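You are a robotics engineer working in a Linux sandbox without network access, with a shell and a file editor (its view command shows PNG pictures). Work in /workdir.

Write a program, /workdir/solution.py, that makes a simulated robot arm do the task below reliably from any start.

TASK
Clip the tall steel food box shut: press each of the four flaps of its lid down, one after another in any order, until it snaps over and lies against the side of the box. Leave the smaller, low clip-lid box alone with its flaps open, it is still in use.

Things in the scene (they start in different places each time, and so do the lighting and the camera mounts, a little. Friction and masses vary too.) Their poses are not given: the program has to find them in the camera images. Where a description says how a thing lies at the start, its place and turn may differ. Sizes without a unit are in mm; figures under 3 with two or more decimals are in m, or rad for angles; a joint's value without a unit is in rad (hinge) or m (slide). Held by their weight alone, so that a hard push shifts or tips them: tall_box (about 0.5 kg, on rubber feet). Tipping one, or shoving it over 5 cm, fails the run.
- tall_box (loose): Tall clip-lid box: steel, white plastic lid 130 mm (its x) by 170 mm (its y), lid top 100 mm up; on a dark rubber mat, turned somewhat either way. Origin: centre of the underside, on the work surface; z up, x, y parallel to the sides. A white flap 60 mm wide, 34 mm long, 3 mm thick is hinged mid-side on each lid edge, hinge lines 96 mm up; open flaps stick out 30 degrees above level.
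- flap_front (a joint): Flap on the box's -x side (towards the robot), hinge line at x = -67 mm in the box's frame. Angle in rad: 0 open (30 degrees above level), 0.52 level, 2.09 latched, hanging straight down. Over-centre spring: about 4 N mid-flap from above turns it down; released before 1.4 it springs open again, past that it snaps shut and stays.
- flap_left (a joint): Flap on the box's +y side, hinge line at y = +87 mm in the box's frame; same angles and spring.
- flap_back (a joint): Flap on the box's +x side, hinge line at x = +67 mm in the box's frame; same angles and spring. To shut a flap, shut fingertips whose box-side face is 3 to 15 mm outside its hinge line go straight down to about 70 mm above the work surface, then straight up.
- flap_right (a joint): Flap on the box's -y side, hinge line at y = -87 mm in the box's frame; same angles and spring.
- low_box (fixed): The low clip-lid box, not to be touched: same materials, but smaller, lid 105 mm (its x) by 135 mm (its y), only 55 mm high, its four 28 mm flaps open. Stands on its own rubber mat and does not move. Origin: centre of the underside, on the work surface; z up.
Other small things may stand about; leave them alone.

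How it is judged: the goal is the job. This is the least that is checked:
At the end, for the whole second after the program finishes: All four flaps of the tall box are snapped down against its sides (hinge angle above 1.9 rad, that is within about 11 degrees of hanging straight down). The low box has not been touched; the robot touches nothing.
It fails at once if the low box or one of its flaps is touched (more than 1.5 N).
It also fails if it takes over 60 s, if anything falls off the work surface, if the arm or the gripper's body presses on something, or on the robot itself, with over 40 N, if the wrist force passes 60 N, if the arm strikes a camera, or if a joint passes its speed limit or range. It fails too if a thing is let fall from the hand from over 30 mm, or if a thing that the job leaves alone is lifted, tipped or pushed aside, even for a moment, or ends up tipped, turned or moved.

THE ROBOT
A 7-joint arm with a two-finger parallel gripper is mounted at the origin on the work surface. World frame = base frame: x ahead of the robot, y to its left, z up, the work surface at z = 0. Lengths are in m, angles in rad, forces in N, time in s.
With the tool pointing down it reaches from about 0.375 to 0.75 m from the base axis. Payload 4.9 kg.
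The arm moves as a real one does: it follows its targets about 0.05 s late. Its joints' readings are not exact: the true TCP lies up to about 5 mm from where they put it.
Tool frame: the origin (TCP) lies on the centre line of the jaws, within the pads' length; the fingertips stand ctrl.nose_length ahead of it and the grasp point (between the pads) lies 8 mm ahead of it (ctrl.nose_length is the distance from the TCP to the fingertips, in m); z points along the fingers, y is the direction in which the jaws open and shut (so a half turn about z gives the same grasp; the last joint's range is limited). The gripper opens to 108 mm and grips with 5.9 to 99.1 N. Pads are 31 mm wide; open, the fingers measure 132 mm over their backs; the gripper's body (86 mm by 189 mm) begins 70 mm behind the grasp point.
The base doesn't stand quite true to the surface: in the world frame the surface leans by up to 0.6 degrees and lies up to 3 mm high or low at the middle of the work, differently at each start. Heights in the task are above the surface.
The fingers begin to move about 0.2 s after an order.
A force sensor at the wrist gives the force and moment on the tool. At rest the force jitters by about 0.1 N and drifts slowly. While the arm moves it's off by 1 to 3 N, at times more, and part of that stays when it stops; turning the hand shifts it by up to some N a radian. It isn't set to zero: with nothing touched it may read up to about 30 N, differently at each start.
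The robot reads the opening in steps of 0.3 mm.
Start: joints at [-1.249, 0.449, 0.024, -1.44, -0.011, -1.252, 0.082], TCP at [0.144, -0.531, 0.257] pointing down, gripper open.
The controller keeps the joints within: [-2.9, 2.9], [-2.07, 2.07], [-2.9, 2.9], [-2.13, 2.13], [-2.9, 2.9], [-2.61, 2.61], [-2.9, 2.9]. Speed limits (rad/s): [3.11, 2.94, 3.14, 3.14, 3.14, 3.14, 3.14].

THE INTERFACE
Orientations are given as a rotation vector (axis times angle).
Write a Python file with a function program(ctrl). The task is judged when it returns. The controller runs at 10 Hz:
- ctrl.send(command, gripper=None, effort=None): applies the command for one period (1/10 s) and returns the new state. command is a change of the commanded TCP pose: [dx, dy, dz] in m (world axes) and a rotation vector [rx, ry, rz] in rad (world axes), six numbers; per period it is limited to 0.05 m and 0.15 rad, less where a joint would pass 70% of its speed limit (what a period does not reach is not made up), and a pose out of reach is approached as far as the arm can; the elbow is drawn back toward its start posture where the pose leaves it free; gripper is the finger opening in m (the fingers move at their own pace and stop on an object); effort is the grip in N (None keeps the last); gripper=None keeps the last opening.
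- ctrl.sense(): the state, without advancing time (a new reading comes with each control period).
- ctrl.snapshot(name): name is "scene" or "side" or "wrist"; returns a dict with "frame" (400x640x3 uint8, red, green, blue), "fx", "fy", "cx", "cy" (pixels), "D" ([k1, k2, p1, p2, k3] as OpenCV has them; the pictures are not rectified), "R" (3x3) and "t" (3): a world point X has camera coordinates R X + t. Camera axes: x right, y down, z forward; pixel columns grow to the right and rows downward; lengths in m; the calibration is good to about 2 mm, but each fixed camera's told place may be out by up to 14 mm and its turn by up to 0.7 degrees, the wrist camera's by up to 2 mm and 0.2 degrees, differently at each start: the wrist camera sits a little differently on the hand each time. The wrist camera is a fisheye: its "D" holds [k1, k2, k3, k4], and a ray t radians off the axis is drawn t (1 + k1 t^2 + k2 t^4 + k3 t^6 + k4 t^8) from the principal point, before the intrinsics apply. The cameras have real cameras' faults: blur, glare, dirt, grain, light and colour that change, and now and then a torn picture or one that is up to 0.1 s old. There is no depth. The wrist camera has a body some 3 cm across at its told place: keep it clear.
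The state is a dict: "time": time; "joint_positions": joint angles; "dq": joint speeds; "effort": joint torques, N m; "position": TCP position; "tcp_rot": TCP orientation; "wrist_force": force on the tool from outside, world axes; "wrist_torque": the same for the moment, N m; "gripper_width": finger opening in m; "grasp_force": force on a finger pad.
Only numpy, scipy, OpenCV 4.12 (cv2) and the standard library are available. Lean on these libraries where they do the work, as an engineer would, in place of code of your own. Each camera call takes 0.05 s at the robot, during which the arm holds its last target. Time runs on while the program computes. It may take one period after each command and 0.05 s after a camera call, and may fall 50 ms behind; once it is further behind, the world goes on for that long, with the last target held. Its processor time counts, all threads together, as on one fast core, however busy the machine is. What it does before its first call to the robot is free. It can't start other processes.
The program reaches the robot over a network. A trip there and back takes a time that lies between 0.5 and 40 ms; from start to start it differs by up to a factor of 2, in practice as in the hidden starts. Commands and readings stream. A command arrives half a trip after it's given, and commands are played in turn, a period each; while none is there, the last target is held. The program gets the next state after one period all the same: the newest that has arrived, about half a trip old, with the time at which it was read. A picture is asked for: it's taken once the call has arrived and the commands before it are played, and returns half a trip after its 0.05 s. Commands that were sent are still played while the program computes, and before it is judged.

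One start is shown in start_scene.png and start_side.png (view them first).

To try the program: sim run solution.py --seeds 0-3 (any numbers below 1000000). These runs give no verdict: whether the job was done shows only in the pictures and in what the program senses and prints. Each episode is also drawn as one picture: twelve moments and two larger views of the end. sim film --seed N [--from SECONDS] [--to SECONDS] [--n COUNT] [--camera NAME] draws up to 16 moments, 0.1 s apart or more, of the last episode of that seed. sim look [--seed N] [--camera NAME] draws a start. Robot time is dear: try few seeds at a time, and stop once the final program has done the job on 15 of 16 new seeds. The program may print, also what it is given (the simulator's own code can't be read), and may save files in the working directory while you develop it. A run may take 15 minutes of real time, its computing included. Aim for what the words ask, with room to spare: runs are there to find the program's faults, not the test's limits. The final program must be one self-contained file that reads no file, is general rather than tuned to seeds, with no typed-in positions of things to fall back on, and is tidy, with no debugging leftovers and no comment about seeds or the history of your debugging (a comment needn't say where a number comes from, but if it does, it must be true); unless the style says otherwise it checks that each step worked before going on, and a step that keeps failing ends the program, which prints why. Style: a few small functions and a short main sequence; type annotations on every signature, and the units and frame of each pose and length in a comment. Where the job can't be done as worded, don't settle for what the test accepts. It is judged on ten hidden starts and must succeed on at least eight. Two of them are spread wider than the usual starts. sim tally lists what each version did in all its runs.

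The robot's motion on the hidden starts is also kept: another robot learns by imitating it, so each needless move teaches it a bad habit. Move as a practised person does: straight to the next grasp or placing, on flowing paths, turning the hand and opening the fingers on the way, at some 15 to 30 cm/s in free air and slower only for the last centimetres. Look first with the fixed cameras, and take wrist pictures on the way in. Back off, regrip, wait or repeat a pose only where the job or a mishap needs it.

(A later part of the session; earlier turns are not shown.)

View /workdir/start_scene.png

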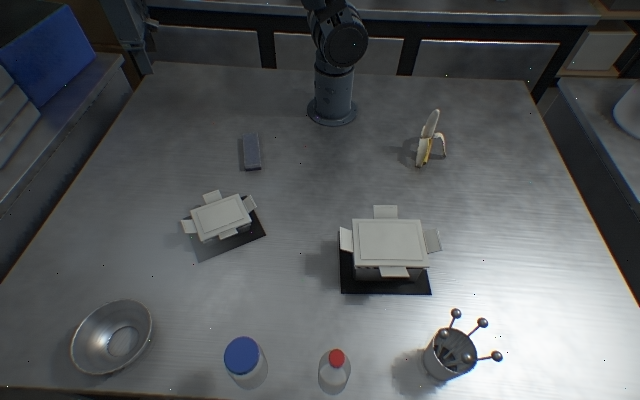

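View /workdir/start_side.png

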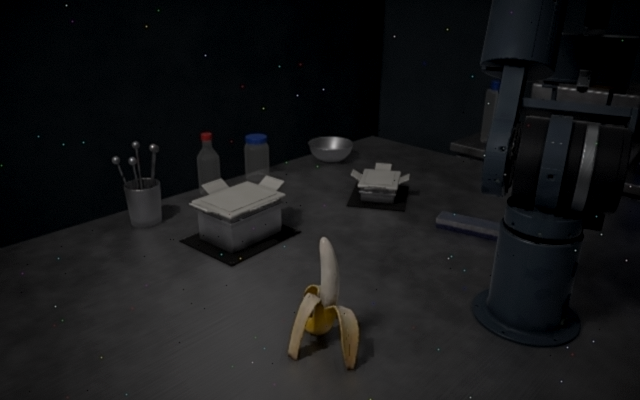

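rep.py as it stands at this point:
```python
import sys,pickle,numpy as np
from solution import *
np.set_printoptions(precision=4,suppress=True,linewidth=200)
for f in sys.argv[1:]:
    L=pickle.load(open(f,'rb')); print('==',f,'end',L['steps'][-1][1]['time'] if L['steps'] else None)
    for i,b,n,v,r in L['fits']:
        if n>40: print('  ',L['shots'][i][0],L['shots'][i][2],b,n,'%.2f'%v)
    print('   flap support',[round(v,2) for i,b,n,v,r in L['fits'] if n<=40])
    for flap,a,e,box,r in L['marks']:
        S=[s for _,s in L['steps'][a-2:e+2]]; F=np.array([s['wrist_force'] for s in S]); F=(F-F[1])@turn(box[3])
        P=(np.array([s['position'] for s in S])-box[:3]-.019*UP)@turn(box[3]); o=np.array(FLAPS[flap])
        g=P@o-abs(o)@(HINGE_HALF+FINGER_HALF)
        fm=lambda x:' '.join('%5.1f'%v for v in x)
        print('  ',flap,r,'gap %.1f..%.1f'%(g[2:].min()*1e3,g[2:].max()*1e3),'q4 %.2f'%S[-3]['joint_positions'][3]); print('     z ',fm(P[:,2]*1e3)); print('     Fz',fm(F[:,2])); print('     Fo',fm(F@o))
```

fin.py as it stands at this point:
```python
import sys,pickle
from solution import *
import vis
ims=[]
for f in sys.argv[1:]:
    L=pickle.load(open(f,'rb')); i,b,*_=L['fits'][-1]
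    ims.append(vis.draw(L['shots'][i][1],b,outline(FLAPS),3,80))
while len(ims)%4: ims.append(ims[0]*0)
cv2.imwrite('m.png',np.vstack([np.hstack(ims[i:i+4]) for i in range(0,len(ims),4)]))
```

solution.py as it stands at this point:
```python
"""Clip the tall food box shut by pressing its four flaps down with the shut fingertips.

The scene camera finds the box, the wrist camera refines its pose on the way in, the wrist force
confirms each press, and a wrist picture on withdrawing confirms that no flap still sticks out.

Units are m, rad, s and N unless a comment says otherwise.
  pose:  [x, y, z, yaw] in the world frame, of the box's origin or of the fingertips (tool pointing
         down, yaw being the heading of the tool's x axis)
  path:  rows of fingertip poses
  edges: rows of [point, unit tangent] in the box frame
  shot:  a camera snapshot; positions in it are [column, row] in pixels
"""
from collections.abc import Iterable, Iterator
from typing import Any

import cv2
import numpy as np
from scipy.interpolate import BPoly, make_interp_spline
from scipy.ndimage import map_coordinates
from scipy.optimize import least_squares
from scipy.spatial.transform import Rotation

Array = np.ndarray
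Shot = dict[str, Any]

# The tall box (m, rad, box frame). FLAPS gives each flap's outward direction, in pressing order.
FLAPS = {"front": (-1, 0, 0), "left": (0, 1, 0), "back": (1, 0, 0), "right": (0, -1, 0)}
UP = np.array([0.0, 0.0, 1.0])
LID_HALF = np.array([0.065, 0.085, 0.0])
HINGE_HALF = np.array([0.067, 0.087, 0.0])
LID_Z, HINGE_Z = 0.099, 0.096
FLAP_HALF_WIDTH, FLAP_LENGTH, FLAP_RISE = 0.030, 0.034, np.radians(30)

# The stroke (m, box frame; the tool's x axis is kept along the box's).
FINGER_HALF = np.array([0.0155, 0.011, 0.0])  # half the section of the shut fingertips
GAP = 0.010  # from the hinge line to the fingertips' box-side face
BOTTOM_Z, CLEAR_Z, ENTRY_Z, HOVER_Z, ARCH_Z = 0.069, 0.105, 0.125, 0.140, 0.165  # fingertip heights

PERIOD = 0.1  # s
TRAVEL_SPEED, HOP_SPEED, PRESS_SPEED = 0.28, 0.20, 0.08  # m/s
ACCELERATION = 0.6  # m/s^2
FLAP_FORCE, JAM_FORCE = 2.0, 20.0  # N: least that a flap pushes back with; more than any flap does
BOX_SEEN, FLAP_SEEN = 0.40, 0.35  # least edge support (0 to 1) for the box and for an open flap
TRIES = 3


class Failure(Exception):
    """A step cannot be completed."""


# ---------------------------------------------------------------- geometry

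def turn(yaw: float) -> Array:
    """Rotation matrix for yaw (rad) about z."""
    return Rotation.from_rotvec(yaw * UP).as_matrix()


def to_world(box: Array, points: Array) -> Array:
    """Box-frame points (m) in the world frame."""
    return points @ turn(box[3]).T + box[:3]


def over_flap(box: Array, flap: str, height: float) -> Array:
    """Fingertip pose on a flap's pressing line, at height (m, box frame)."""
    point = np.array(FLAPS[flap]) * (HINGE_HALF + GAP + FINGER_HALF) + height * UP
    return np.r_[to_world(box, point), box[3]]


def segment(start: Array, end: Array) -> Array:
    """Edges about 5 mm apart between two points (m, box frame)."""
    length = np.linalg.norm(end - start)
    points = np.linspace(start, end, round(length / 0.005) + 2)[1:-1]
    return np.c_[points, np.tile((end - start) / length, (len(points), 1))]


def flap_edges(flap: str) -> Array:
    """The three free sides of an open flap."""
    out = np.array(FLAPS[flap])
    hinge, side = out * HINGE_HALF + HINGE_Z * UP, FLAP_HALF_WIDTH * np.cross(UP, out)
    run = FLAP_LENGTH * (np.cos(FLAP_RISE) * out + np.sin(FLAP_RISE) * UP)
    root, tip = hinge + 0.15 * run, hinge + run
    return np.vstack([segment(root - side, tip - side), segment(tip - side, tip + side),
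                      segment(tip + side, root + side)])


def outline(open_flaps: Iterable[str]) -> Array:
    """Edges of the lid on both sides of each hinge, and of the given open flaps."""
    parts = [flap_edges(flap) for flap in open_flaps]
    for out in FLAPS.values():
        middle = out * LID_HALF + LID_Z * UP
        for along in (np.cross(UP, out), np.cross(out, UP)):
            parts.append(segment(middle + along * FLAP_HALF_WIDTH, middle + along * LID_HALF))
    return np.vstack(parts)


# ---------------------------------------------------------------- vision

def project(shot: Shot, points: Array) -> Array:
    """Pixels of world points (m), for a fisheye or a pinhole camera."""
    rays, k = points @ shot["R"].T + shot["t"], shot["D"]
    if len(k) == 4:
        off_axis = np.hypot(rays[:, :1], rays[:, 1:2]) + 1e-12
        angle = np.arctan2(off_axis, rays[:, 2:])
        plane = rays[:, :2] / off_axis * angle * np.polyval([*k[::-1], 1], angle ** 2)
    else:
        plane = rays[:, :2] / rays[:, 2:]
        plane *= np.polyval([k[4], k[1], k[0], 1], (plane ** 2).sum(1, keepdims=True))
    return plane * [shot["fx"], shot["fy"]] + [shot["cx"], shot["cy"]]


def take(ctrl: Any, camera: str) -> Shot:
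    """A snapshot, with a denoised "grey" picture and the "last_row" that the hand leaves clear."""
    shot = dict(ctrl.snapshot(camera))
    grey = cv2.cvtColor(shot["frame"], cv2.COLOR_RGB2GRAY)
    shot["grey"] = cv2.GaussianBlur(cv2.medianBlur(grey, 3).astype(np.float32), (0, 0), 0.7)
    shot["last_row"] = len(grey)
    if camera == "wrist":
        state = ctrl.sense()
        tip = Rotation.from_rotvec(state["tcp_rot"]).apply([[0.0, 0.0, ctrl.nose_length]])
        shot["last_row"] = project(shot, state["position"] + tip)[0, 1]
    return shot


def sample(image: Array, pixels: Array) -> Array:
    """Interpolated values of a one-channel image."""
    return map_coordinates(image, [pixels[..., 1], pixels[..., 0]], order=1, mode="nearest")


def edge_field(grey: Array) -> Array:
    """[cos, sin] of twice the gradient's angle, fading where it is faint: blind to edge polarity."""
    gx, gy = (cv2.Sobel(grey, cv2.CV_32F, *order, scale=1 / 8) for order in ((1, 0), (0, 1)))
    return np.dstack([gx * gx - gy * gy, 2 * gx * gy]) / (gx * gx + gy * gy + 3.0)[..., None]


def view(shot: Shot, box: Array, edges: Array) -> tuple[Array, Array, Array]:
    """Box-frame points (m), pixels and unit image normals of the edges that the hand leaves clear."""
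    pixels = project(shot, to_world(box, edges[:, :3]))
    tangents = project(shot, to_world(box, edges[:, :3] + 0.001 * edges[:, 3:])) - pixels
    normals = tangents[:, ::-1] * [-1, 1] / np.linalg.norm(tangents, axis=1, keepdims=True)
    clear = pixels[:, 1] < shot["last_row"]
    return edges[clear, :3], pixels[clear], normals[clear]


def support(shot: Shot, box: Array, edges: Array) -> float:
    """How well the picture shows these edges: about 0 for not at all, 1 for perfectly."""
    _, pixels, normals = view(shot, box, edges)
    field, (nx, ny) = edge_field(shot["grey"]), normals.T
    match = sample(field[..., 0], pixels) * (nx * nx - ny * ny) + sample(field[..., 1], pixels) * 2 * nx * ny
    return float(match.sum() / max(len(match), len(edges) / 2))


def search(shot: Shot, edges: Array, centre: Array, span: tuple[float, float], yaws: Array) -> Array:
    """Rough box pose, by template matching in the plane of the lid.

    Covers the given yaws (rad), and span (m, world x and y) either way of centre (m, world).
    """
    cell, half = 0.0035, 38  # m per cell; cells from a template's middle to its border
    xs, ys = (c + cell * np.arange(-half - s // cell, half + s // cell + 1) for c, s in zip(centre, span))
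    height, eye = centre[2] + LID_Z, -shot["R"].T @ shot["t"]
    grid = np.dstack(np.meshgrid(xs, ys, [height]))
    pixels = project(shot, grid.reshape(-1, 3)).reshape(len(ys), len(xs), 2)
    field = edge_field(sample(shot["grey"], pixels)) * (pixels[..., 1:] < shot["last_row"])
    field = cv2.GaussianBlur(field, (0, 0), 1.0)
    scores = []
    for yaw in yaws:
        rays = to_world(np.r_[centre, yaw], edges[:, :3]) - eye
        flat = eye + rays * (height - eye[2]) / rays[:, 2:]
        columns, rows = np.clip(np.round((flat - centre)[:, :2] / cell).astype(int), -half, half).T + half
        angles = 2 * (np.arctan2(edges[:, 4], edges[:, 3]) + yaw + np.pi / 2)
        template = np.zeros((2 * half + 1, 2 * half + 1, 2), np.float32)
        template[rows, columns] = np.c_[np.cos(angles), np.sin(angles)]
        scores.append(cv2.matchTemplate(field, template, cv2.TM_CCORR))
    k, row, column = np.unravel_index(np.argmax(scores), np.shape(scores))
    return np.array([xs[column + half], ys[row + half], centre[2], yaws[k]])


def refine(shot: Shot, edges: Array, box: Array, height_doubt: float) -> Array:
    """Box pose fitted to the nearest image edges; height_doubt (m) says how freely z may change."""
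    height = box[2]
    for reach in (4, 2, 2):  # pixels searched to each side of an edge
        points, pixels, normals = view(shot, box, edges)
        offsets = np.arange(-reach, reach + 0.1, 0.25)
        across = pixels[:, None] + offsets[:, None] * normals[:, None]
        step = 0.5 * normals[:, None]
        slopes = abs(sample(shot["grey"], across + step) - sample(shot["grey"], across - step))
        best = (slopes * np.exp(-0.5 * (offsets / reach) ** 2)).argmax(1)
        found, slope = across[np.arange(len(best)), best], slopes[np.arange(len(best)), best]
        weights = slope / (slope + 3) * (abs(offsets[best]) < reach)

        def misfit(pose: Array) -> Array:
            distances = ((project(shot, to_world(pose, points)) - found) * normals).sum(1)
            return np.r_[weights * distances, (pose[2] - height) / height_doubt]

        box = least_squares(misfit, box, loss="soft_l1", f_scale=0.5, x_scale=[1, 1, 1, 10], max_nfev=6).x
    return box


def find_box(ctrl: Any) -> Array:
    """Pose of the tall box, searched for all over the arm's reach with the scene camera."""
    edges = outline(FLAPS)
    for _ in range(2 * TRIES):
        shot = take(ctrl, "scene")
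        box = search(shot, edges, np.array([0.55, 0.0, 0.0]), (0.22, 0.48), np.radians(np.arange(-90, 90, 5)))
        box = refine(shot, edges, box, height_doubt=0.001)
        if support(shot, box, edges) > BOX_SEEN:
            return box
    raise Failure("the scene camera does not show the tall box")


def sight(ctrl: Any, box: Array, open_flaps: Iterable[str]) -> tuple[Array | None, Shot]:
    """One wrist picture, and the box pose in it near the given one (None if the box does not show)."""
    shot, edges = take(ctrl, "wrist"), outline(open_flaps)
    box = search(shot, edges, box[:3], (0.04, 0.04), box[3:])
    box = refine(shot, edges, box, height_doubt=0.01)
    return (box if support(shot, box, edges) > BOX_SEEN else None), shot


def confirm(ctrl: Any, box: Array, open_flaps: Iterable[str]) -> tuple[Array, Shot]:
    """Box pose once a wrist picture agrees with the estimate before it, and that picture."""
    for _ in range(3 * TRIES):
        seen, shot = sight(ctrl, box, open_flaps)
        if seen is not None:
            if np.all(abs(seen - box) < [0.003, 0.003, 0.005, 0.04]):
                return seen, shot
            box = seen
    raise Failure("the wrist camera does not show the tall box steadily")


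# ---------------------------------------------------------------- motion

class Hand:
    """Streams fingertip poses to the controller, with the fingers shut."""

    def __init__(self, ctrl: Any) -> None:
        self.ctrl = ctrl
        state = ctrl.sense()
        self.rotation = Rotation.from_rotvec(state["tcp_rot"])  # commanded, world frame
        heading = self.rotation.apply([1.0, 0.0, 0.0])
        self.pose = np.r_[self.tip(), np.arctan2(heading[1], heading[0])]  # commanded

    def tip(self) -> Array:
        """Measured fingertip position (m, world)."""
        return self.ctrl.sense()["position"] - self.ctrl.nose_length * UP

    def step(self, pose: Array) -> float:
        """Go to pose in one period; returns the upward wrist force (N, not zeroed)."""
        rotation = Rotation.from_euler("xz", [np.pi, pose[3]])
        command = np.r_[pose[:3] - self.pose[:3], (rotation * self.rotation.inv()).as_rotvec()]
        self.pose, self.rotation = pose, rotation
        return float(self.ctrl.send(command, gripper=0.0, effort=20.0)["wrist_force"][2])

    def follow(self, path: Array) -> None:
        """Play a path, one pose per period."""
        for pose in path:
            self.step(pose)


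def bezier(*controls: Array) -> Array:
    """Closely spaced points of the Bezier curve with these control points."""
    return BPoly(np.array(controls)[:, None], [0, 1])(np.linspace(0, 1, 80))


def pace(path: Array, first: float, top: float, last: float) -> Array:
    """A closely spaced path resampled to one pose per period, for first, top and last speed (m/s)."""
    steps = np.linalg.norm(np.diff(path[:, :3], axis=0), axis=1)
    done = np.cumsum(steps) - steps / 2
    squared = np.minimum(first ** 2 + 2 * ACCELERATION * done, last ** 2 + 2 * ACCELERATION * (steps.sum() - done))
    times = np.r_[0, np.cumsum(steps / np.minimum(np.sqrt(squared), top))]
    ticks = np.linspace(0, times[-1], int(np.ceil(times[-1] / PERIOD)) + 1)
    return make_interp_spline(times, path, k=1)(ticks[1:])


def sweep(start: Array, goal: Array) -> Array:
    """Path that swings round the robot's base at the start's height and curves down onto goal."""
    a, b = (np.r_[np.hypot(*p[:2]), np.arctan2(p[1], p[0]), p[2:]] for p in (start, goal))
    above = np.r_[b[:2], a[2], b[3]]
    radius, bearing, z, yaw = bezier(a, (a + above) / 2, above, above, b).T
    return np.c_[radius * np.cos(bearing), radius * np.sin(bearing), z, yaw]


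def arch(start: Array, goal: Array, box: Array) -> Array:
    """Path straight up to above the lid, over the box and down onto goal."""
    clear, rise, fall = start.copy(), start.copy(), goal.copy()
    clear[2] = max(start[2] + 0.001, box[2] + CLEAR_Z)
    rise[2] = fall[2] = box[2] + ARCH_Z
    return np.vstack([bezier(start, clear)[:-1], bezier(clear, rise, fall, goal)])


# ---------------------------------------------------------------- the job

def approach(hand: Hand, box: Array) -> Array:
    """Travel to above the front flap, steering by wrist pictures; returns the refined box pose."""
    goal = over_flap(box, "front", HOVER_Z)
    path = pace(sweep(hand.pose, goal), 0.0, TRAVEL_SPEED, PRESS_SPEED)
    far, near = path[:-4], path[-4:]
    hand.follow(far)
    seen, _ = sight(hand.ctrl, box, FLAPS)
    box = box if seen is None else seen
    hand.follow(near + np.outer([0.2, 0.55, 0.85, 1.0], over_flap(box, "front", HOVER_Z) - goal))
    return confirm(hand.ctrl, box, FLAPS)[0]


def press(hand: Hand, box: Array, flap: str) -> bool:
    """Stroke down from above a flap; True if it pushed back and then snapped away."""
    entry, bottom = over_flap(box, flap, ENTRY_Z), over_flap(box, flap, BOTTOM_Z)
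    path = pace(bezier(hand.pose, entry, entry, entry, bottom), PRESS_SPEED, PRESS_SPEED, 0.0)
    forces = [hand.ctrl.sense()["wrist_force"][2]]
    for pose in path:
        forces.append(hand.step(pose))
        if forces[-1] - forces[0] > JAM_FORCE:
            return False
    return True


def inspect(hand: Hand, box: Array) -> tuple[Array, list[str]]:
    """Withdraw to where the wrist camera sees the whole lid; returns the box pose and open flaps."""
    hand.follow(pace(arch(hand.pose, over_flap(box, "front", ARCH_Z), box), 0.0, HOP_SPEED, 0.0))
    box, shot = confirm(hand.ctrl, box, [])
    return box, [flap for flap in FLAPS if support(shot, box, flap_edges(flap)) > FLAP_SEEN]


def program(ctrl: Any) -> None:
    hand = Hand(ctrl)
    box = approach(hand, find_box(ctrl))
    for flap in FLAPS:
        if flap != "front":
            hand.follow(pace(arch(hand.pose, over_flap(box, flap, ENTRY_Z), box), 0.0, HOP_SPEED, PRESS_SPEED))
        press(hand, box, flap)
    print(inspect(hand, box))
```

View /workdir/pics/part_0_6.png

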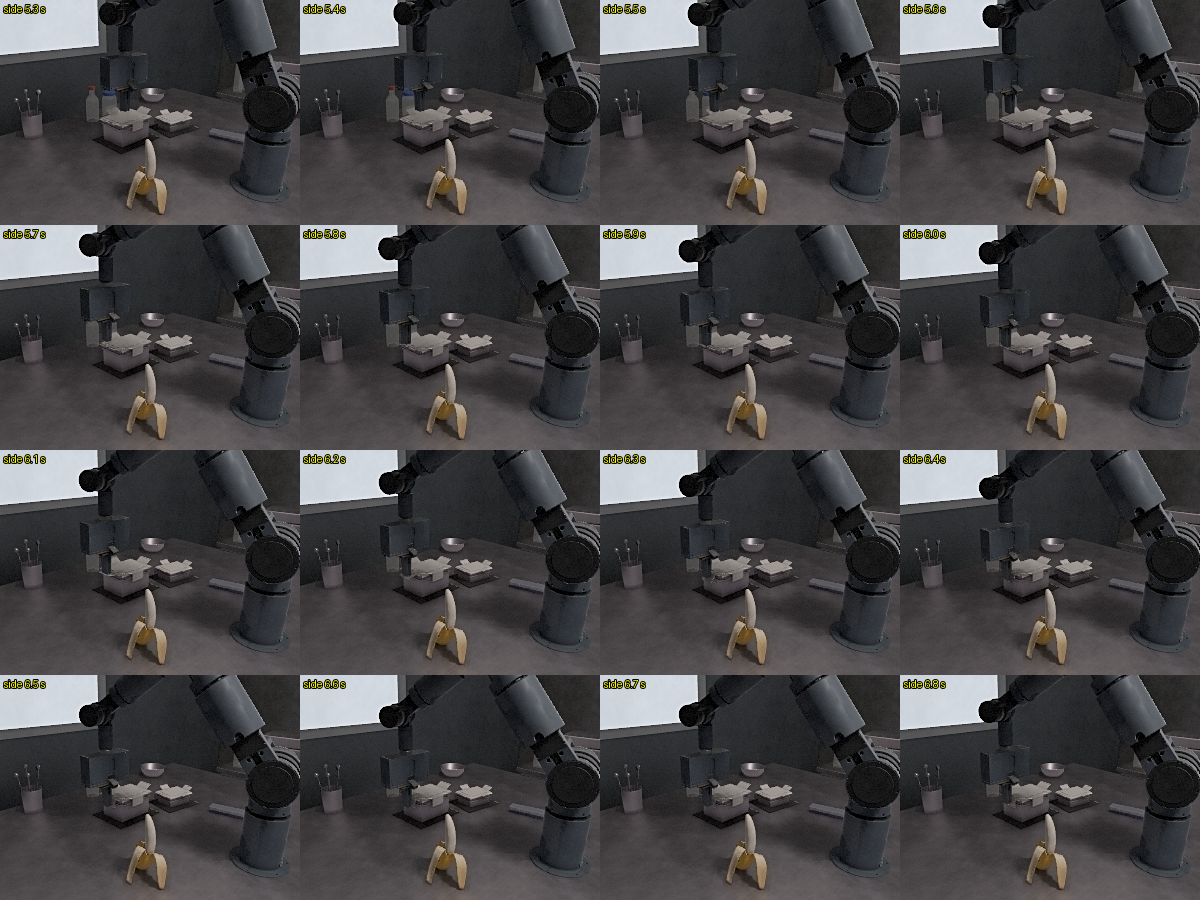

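```bash
cd /workdir; cat > t6.py <<'E'
import pickle,glob,numpy as np
from scipy.spatial.transform import Rotation as Ro
from scipy.optimize import least_squares
np.set_printoptions(precision=4,suppress=True)
S=[s for f in glob.glob('data/r*') for _,s in pickle.load(open(f,'rb'))['steps']]
Q=np.array([s['joint_positions'] for s in S]);P=np.array([s['position'] for s in S]);R=Ro.from_rotvec([s['tcp_rot'] for s in S])
import itertools
def frames(Q,sg):
    out=[Ro.identity(len(Q))]
    for i in range(7): out.append(out[-1]*Ro.from_euler('zy'[i%2],sg[i]*Q[:,i]))
    return out
best=min(itertools.product((1,-1),repeat=7),key=lambda sg:(lambda d:(d*d[0].inv()).magnitude().max())(frames(Q[::10],sg)[-1].inv()*R[::10]))
F=frames(Q,best); d=F[-1].inv()*R; print(best,(d*d[0].inv()).magnitude().max())
idx=[(0,2),(1,0),(2,2),(3,0),(4,2),(4,0),(6,2),(6,0)]
A=np.stack([F[i].as_matrix()[:,:,a] for i,a in idx],-1).reshape(-1,len(idx)); x=np.linalg.lstsq(A,P.ravel(),rcond=1e-4)[0]
print(x,abs(A@x-P.ravel()).max())
def fk(q2,q4):
    q=np.array([[0,q2,0,q4,0,0,0]]); F=frames(q,best); w=sum(x[k]*F[i].as_matrix()[0,:,a] for k,(i,a) in enumerate(idx[:6])); return w[0],w[2]-x[6]
for z in(.085,.16,.26):
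  print(z,[round(fk(least_squares(lambda q:fk(q[0],q4)[1]-z,[.5]).x[0],q4)[0],3) for q4 in(-2.13,-2.05,-1.96,-1.2,-.9,-.6,-.3)])
E
python3 t6.py
```

```text
(1, 1, 1, -1, 1, -1, 1) 1.7110583872861522e-15
[ 0.8056  0.21    0.4466  0.0084  0.3667 -0.0032  0.837   0.2036] 0.05262362149941968
0.085 [np.float64(0.603), np.float64(0.631), np.float64(0.662), np.float64(0.879), np.float64(0.939), np.float64(0.982), np.float64(1.007)]
0.16 [np.float64(0.572), np.float64(0.603), np.float64(0.636), np.float64(0.861), np.float64(0.923), np.float64(0.967), np.float64(0.993)]
0.26 [np.float64(0.498), np.float64(0.536), np.float64(0.575), np.float64(0.823), np.float64(0.888), np.float64(0.934), np.float64(0.961)]
```

```bash
cd /workdir; python3 - <<'E'
s=open('t6.py').read()
s=s[:s.index('idx=')]+'''
M=lambda F:np.concatenate([f.as_matrix() for f in F],-1)
A=M(F).reshape(-1,24); x=np.linalg.lstsq(A,P.ravel(),rcond=1e-4)[0]
print(x.reshape(8,3),abs(A@x-P.ravel()).max(), Q.min(0),Q.max(0))
def fk(q2,q4):
    q=np.array([[0,q2,0,q4,0,0,0]]); q[0,5]=-(np.pi-q2+q4); p=M(frames(q,best))[0]@x; return np.hypot(*p[:2]),p[2]
for z in(.085,.16,.26):
  print(z,np.array([fk(least_squares(lambda q:fk(q[0],q4)[1]-z,[.5]).x[0],q4)[0] for q4 in(-2.13,-2.05,-1.96,-1.2,-.9,-.6,-.3)]))
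'''
exec(s)
E
```

```text
(1, 1, 1, -1, 1, -1, 1) 1.7110583872861522e-15
[[ 0.     -0.      0.1465]
 [-0.      0.0416  0.1465]
 [-0.      0.0416  0.2301]
 [ 0.     -0.0363  0.2301]
 [-0.     -0.0363  0.1825]
 [ 0.     -0.0252  0.1824]
 [-0.     -0.0252  0.1675]
 [ 0.     -0.      0.1675]] 3.2959746043559335e-15 [-1.2446  0.2585 -0.0401 -1.9609 -0.1195 -1.252   0.0128] [ 0.7171  0.8463  0.3226 -1.1683  0.0239 -0.7186  1.0667]
0.085 [0.3901 0.4189 0.4505 0.6723 0.7342 0.7794 0.8069]
0.16 [0.3571 0.3884 0.4222 0.6537 0.7172 0.7634 0.7915]
0.26 [0.2777 0.3169 0.3576 0.614  0.6812 0.7297 0.759 ]
```

```bash
cd /workdir; python3 - <<'E'
s=open('solution.py').read()
def rep(a,b):
    global s
    assert s.count(a)==1,a
    s=s.replace(a,b)
rep("from collections.abc import Iterable, Iterator","from collections.abc import Iterable")
rep("GAP = 0.010 ","GAP = 0.012 ")
rep("= 0.069, 0.105","= 0.070, 0.105")
rep("FLAP_FORCE, JAM_FORCE = 2.0, 20.0 ","NEAR_REACH, WRIST_HEIGHT = 0.41, 0.35  # m: least radius for the wrist; its height above the fingertips\nFLAP_FORCE, JAM_FORCE = 2.5, 22.0 ")
rep("0.40, 0.35  # least","0.40, 0.50  # least")
rep('''def refine(shot: Shot, edges: Array, box: Array, height_doubt: float) -> Array:
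    """Box pose fitted to the nearest image edges; height_doubt (m) says how freely z may change."""
    height = box[2]
''','''def refine(shot: Shot, edges: Array, box: Array) -> Array:
    """Box pose fitted to the image edges nearest to the outline at the given pose."""
    height = box[2]
''')
rep("(pose[2] - height) / height_doubt]","(pose[2] - height) / 0.01]  # weak prior on z")
rep('''        box = refine(shot, edges, box, height_doubt=0.001)
        if support(shot, box, edges) > BOX_SEEN:
            return box
''','''        box = refine(shot, edges, box)
        if support(shot, box, edges) > BOX_SEEN:
            return box * [1, 1, 0, 1]  # the surface's height is known better than this camera's
''')
rep('''    box = search(shot, edges, box[:3], (0.04, 0.04), box[3:])
    box = refine(shot, edges, box, height_doubt=0.01)
''','''    box = refine(shot, edges, search(shot, edges, box[:3], (0.04, 0.04), box[3:]))
''')
a=s.index("class Hand:"); b=s.index("    def follow(")
s=s[:a]+'''class Hand:
    """Streams fingertip poses to the controller, with the fingers shut."""

    def __init__(self, ctrl: Any) -> None:
        state = ctrl.sense()
        self.ctrl = ctrl
        self.nose = ctrl.nose_length * UP  # from the TCP to the fingertips (m, tool frame)
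        self.tcp = np.array(state["position"])  # as commanded (m, world)
        self.rotation = Rotation.from_rotvec(state["tcp_rot"])  # of the tool, as commanded (world)
        heading = self.rotation.apply([1.0, 0.0, 0.0])
        self.pose = np.r_[self.tcp + self.rotation.apply(self.nose), np.arctan2(heading[1], heading[0])]

    def force(self) -> float:
        """Upward force on the tool (N, not zeroed)."""
        return float(self.ctrl.sense()["wrist_force"][2])

    def step(self, pose: Array) -> None:
        """Go to pose in one period. Near the base the tool leans, to keep the elbow in range."""
        radius = np.hypot(*pose[:2])
        lean = max(0.0, NEAR_REACH - radius) / WRIST_HEIGHT * np.cross(UP, pose[:3]) / radius
        rotation = Rotation.from_rotvec(lean) * Rotation.from_euler("xz", [np.pi, pose[3]])
        tcp = pose[:3] - rotation.apply(self.nose)
        self.ctrl.send(np.r_[tcp - self.tcp, (rotation * self.rotation.inv()).as_rotvec()], gripper=0.0, effort=20.0)
        self.pose, self.tcp, self.rotation = pose, tcp, rotation

'''+s[b:]
a=s.index("def press(")
s=s[:a]+'''def press(hand: Hand, box: Array, flap: str) -> bool:
    """Hop over to a flap and stroke down; True if it was felt to push back and then snap away."""
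    entry, bottom = over_flap(box, flap, ENTRY_Z), over_flap(box, flap, BOTTOM_Z)
    if np.linalg.norm((entry - hand.pose)[:2]) > 0.05:
        hand.follow(pace(arch(hand.pose, entry, box), 0.0, HOP_SPEED, PRESS_SPEED))
    free = peak = hand.force()
    for pose in pace(bezier(hand.pose, entry, entry, entry, bottom), PRESS_SPEED, PRESS_SPEED, 0.0):
        hand.step(pose)
        peak = max(peak, hand.force())
        if peak - free > JAM_FORCE:
            return False
    return peak - hand.force() > FLAP_FORCE and hand.force() - free < 2 * FLAP_FORCE


def inspect(hand: Hand, box: Array) -> tuple[Array, list[str]]:
    """Withdraw to where the wrist camera sees the whole lid; returns the box pose and open flaps."""
    hand.follow(pace(arch(hand.pose, over_flap(box, "front", ARCH_Z), box), 0.0, HOP_SPEED, 0.0))
    box, shot = confirm(hand.ctrl, box, [])
    return box, [flap for flap in FLAPS if support(shot, box, flap_edges(flap)) > FLAP_SEEN]


def shut_flaps(hand: Hand, box: Array) -> None:
    """Press the open flaps in turn, looking again after the last one or after a doubtful press."""
    presses, open_flaps = dict.fromkeys(FLAPS, 0), list(FLAPS)
    while open_flaps:
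        for flap in open_flaps:
            presses[flap] += 1
            if not press(hand, box, flap):
                print(f"The {flap} flap was not felt to snap; looking at it.")
                break
        box, seen_open = inspect(hand, box)
        open_flaps = [flap for flap in FLAPS if flap in seen_open or presses[flap] == 0]
        for flap in open_flaps:
            if presses[flap] == TRIES:
                raise Failure(f"the {flap} flap is still open after {TRIES} presses")


def program(ctrl: Any) -> None:
    """Find the tall box, go to it and shut its flaps."""
    hand = Hand(ctrl)
    try:
        box = approach(hand, find_box(ctrl))
        shut_flaps(hand, box)
        print("All four flaps are shut.")
    except Failure as failure:
        print(f"Stopped: {failure}.")
'''
open('solution.py','w').write(s)
E
cat >> rep.py <<'E'
    class C:
        nose_length=.019
        def snapshot(s,n): return s.sh
        def sense(s): return s.st
    i,b,*_=[x for x in L['fits'] if x[2]>100][-1]; c=C(); c.sh=L['shots'][i][1]; c.st=L['steps'][L['shots'][i][2]-1][1]
    sh=take(c,'wrist'); print('   open support',[round(support(sh,b,flap_edges(k)),2) for k in FLAPS])
E
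cat solution.py wrap.py > dev.py; sim run dev.py --seeds 27,11,23,17 | tee out.txt; python3 rep.py $(grep -o '/workdir/data/r.*pkl' out.txt);python3 fin.py $(grep -o '/workdir/data/r.*pkl' out.txt)
```

View /workdir/m.png

```text
seed 27: ran (12.6 s, 0.07 s of it while the program computed)
  peaks (forces smoothed over 0.04 s; joint_speed as a share of its limit): {'wrist_N': 7.24, 'joint_speed': 0.17}
  printed:
    All four flaps are shut.
    /workdir/data/r1799216508725701944.pkl
seed 11: ran (13.82 s, 0.1 s of it while the program computed)
  peaks (forces smoothed over 0.04 s; joint_speed as a share of its limit): {'wrist_N': 10.04, 'joint_speed': 0.23}
  printed:
    All four flaps are shut.
    /workdir/data/r1799216510275286576.pkl
seed 23: ran (14.57 s, 0.12 s of it while the program computed)
  peaks (forces smoothed over 0.04 s; joint_speed as a share of its limit): {'wrist_N': 8.36, 'joint_speed': 0.26}
  printed:
    All four flaps are shut.
    /workdir/data/r1799216514473897617.pkl
seed 17: ran (14.1 s, 0.06 s of it while the program computed)
  peaks (forces smoothed over 0.04 s; joint_speed as a share of its limit): {'wrist_N': 7.5, 'joint_speed': 0.26}
  printed:
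    All four flaps are shut.
    /workdir/data/r1799216510248435512.pkl
seed 11 drawn, picture: /workdir/pics/film_16_11.png
seed 17 drawn, picture: /workdir/pics/film_16_17.png
seed 23 drawn, picture: /workdir/pics/film_16_23.png
seed 27 drawn, picture: /workdir/pics/film_16_27.png
4 run
== /workdir/data/r1799216508725701944.pkl end 11.2417
   scene 0 [ 0.4717 -0.1585 -0.0021 -0.3856] 168 0.90
   wrist 19 [ 0.4544 -0.1697 -0.0048 -0.3923] 168 0.76
   wrist 23 [ 0.4544 -0.1706 -0.004  -0.399 ] 168 0.81
   wrist 110 [ 0.4548 -0.171  -0.005  -0.3996] 72 0.82
   flap support [0.05, 0.04, -0.04, -0.07]
   front True gap 9.7..12.4 q4 -2.09
     z  161.5 145.4 136.7 130.5 122.5 114.7 107.2 100.1  93.1  85.7  78.3  72.1  70.4  76.6
     Fz  -0.2   0.0   1.6   1.5   0.3   6.4   3.5   7.5   6.4   0.7   0.5   0.4  -0.1  -0.3
     Fo  -1.1   0.0  -0.2  -0.8  -0.0   4.1   2.1   3.7  -1.6   0.3   0.1   0.5   0.7   0.2
   left True gap -98.3..13.3 q4 -1.81
     z   78.3  72.1  70.4  76.6  89.8 107.5 126.4 140.3 148.9 153.4 154.4 153.5 149.8 142.1 130.8 121.4 115.4 108.9 101.2  93.8  86.1  78.5  72.1  70.3  76.3
     Fz   0.1   0.0  -0.5  -0.7   0.1  -0.7   0.3   0.5   0.8   1.1   0.5   1.1   1.0   0.5   0.3   0.3   4.7   3.7   3.4   5.9   0.8   0.4   0.0  -0.2  -0.9
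     Fo   0.1   0.0   0.1  -0.5  -0.4  -0.2  -1.2  -0.4  -0.0   1.5  -0.1   0.1  -0.6  -0.1   0.9   0.2   4.2   3.2   2.3  -1.8  -0.1  -0.2   0.6  -0.2  -1.1
   back True gap -83.9..14.1 q4 -1.56
     z   78.5  72.1  70.3  76.3  89.6 107.7 127.1 141.2 149.6 153.9 155.5 154.7 151.0 143.0 131.0 121.2 115.1 109.2 101.2  93.5  85.7  78.2  71.9  70.1  76.0
     Fz   0.4   0.0  -0.2  -0.9   0.5  -0.1   0.8   1.3   0.8  -0.0   0.5   0.4   0.8   0.4   0.8   0.6   5.0   4.6   3.3   7.5   0.9  -0.1  -0.0  -0.3  -0.5
     Fo  -0.6   0.0  -0.7  -0.0   0.2  -0.4  -1.3  -0.1   0.0  -0.9  -0.5  -1.3   0.0  -0.5   0.1  -1.0   2.7   3.1   2.1  -2.9  -0.9  -0.0  -1.1   0.2  -0.7
   right True gap -97.8..13.2 q4 -1.82
     z   78.2  71.9  70.1  76.0  89.5 107.6 126.2 140.2 148.5 152.5 154.1 153.4 149.8 142.6 133.0 123.0 114.9 107.9 100.4  93.1  85.7  78.2  71.9  70.1  75.8
     Fz  -0.1   0.0  -0.3  -0.5   0.1  -0.6   1.0   0.4   1.4   0.4   0.5   0.8   0.5   0.3   0.3  -0.2   8.5   3.6   3.1   5.9   1.9   1.0  -0.4  -0.4  -0.3
     Fo  -0.8   0.0  -0.3  -0.5  -1.0  -1.1  -1.5  -0.9  -0.1   0.2  -0.1   0.3  -1.0   0.3   0.2  -0.1   8.5   3.2   2.1  -3.0  -0.5  -0.6  -0.3  -0.1  -0.8
   open support [0.65, 0.52, 0.96, 0.98]
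== /workdir/data/r1799216510275286576.pkl end 12.4583
   scene 0 [ 0.5915  0.0723 -0.0035 -0.6805] 168 0.83
   wrist 31 [ 0.5936  0.0809 -0.0087 -0.6923] 168 0.79
   wrist 35 [ 0.594   0.0796 -0.0082 -0.6974] 168 0.83
   wrist 122 [ 0.5957  0.0798 -0.0087 -0.6996] 72 0.93
   flap support [0.12, 0.08, -0.06, -0.09]
   front True gap 11.2..12.9 q4 -1.73
     z  161.3 144.5 136.1 130.1 122.0 114.1 106.7  99.4  92.3  84.9  77.3  71.2  69.9  76.7
     Fz   0.3   0.0   1.5   1.1   0.5   4.4   3.3   6.5   5.7   1.7   0.9   0.2   0.1  -0.6
     Fo  -0.6   0.0  -0.8  -0.7  -0.7   3.4   2.3   2.7  -1.9  -0.7  -0.6  -0.3  -0.6  -1.2
   left True gap -99.3..13.7 q4 -1.20
     z   77.3  71.2  69.9  76.7  90.6 109.2 128.9 143.3 150.7 154.2 155.4 154.4 150.5 141.9 129.7 120.6 115.6 109.5 101.0  93.2  85.2  77.4  71.2  69.9  76.3
     Fz   0.7   0.0  -0.1  -0.8   0.4   0.1   1.8   1.2   0.2   0.7  -0.2   0.6   1.5   0.5   0.2   0.1   5.4   4.6   2.3   7.4   0.5   0.3  -0.0  -0.6  -0.6
     Fo  -0.3   0.0  -0.2  -0.5  -1.1  -0.1  -1.4  -0.1  -0.4  -0.0  -0.1  -1.1  -0.4   0.3   0.8  -0.1   2.8   3.4   1.2  -1.7  -0.2   0.2  -0.0   0.1  -0.4
   back True gap -83.2..13.1 q4 -1.26
     z   77.4  71.2  69.9  76.3  90.4 109.2 127.9 141.0 148.5 151.9 153.1 152.1 148.6 141.3 130.1 120.1 113.6 107.2  99.8  92.8  84.6  77.0  71.0  69.8  76.3
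     Fz   0.3   0.0  -0.6  -0.6   0.0   0.3  -0.0   0.6   1.0   1.0   1.3   0.7   0.4   1.3   0.5   0.2   4.5   3.7  14.6   5.5   0.3   1.1   0.2  -0.3  -0.6
     Fo   0.0   0.0   0.6   0.1  -0.4   0.1  -0.8  -0.1   0.1  -0.2   0.3   0.5  -0.4   1.2   1.7   0.5   3.7   2.9   4.4   0.1   0.1   0.7  -0.0   0.3   0.6
   right True gap -97.3..13.1 q4 -1.74
     z   77.0  71.0  69.8  76.3  90.4 109.0 127.1 140.3 148.8 153.3 154.9 153.9 150.0 142.7 133.1 123.6 114.8 106.8  99.4  92.3  84.8  77.3  71.2  70.0  76.3
     Fz   0.9   0.0  -0.6  -0.8  -0.6  -0.7   0.4   0.2   0.5   0.5   1.4   1.0   1.6   1.5   0.8   0.5   4.8   2.9   5.5   4.7   1.3   0.3   0.1  -0.7  -0.7
     Fo  -0.6   0.0  -0.4  -0.2  -0.6  -1.1  -2.4  -0.8  -1.1  -1.1  -0.5  -1.1  -0.8  -0.5  -0.3  -0.6   2.4   2.0   3.3  -2.0  -0.3  -0.8  -0.3  -1.0  -0.3
   open support [0.5, 0.99, 0.97, 0.79]
== /workdir/data/r1799216514473897617.pkl end 13.2083
   scene 0 [ 0.584   0.2694  0.0025 -0.2792] 168 0.95
   wrist 38 [ 0.5853  0.2628  0.0023 -0.2793] 168 0.69
   wrist 42 [ 0.5854  0.2623 -0.     -0.288 ] 168 0.69
   wrist 129 [ 0.5864  0.2631 -0.0018 -0.2898] 72 0.73
   flap support [-0.05, 0.01, 0.0, -0.05]
   front True gap 10.8..12.9 q4 -1.62
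     z  162.2 147.9 139.9 133.0 124.3 116.2 108.7 101.2  93.7  86.5  78.6  71.7  69.6  75.7
     Fz   0.2   0.0   1.9   1.5   1.2   1.2   6.2   4.0   5.2   4.7   1.3   0.4  -0.1   0.1
     Fo   0.5   0.0  -0.3  -0.1  -0.6   0.2   5.0   3.1   2.6  -1.4  -0.3   0.2   0.1   0.4
   left True gap -99.2..13.5 q4 -1.04
     z   78.6  71.7  69.6  75.7  89.1 107.5 127.6 142.7 150.5 154.1 155.6 154.8 151.1 142.8 130.4 121.0 116.1 110.0 102.3  93.8  86.2  78.2  71.5  69.6  75.3
     Fz   0.8   0.0  -0.5  -0.3  -0.3   0.7   1.9   1.9   1.4   0.8   1.6   1.3   1.1   1.0   0.6   0.1   0.9   6.0   3.9   8.6   3.2   0.7   0.1   0.2  -0.8
     Fo  -0.7   0.0   0.1   0.1  -0.2  -0.7  -1.6  -0.2  -0.1  -0.2  -0.1  -0.0  -1.0   1.0   0.6   0.1  -0.3   5.1   3.0   3.0  -0.2   0.5   0.2   0.2   0.0
   back True gap -83.3..13.3 q4 -1.04
     z   78.2  71.5  69.6  75.3  88.9 107.5 126.7 140.4 147.7 151.3 152.6 152.5 149.8 141.8 130.3 120.3 113.8 108.2 100.9  93.2  85.6  77.6  71.2  69.5  75.3
     Fz   0.6   0.0   0.0  -0.9  -0.6  -0.2   0.6   0.7   1.1   0.9   0.4   0.4   0.9   0.5   0.8  -0.3   1.0   5.4   4.2   7.5   2.4   0.0   0.1  -0.4  -0.3
     Fo  -0.1   0.0  -0.1  -0.4  -0.8  -0.1  -1.3  -1.0  -1.1  -0.4   0.7  -0.2  -0.4  -0.3   0.7   0.5  -0.2   4.2   2.9   0.3  -0.4  -0.6  -0.9  -0.3  -1.1
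   right True gap -97.5..12.9 q4 -1.57
     z   77.6  71.2  69.5  75.3  88.9 107.2 125.3 138.9 148.1 153.1 154.9 154.2 150.6 143.6 134.0 124.5 115.4 107.4 100.0  92.9  85.6  78.0  71.5  69.6  75.2
     Fz  -0.1   0.0  -0.5  -0.4  -0.7  -0.3   0.8   0.7   0.9   1.3   0.7   1.0  -0.2   0.3   0.4  -0.3   0.4   4.3   2.7   6.6   3.4   0.7   0.4  -0.1  -0.9
     Fo  -0.3   0.0  -0.0  -0.0   0.1  -0.5  -1.3  -0.3  -0.7  -0.1  -0.2   0.3  -0.5   0.6   1.0   0.4  -0.5   4.1   1.9   1.4  -0.2  -0.2  -0.4  -0.1   0.3
   open support [0.83, 0.98, 0.41, 0.41]
== /workdir/data/r1799216510248435512.pkl end 12.7417
   scene 0 [ 0.6486  0.1286  0.0012 -0.4256] 168 0.83
   wrist 34 [ 0.641   0.1242  0.0009 -0.4332] 168 0.79
   wrist 38 [ 0.6418  0.1227 -0.0002 -0.4481] 168 0.80
   wrist 125 [ 0.6432  0.1234 -0.001  -0.4489] 72 0.95
   flap support [-0.11, 0.07, -0.05, -0.15]
   front True gap 10.7..12.9 q4 -1.59
     z  161.0 146.9 138.7 131.9 123.3 115.4 108.0 100.7  93.4  86.3  78.3  71.6  69.7  75.7
     Fz   0.1   0.0   1.6   1.6   0.9   1.1   4.7   3.5   6.6   3.3   1.0   0.6   0.5   0.0
     Fo   0.9   0.0   0.1   0.1   0.1   0.2   4.0   2.8   2.0  -0.5  -0.1   0.0   0.5   0.3
   left True gap -99.1..13.4 q4 -1.01
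     z   78.3  71.6  69.7  75.7  89.1 107.5 127.6 142.8 150.6 154.2 155.6 154.9 151.2 142.8 130.4 120.9 116.2 110.3 102.2  93.8  86.1  78.1  71.5  69.7  75.4
     Fz   0.5   0.0  -0.1  -0.5   0.3   0.8   1.3   1.2   1.0   0.4   1.3   1.7   0.9   1.2   0.1   0.1   0.6   5.5   3.6   6.5   1.8   0.3  -0.0  -0.0  -0.3
     Fo   0.1   0.0   0.0  -0.4   0.3   0.1  -1.0  -0.3  -0.2   0.1  -0.1   0.4   0.0   0.4   1.3   0.0  -0.1   4.6   1.8   0.8   0.0  -0.1  -0.2  -0.1   0.3
   back True gap -83.3..13.4 q4 -0.96
     z   78.1  71.5  69.7  75.4  88.9 107.6 126.8 140.6 147.9 151.5 153.7 152.9 148.7 140.8 130.0 120.3 113.9 108.4 100.9  93.3  85.6  77.7  71.2  69.5  75.3
     Fz   0.4   0.0  -0.0  -0.3  -0.2  -0.3   1.3   1.1  -0.5   0.6   1.3   0.9   0.6   0.9  -0.2  -0.4   1.1   4.9   3.2   7.5   3.1   0.8   0.3   0.0  -0.9
     Fo   0.6   0.0   0.4   0.2   1.0   0.3  -0.3  -0.2   1.2  -0.0   0.9   1.4   0.9   0.5   0.5   0.3   0.4   4.7   3.2   0.8   1.7   0.4   0.5   0.7   0.3
   right True gap -97.5..12.7 q4 -1.51
     z   77.7  71.2  69.5  75.3  88.9 107.2 125.1 138.7 148.0 153.2 155.0 154.2 150.6 143.7 134.1 124.5 115.3 107.4 100.0  92.9  85.7  78.0  71.5  69.7  75.2
     Fz   0.5   0.0  -0.3  -1.2  -0.3  -0.4   0.8   1.4   1.1   0.7   0.8   0.8   1.4   0.6   0.5   0.3   0.5   4.0   3.3   6.3   3.0   0.3  -0.2  -0.6  -0.8
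     Fo   0.7   0.0   0.4   0.9   1.1   0.3  -1.8   0.2   0.5   0.2   0.0   0.2   0.6   1.3   1.9   1.0   0.1   4.2   2.6   1.0   0.2   0.8   0.5   0.7   0.3
   open support [0.32, 0.98, 0.92, 0.66]
```

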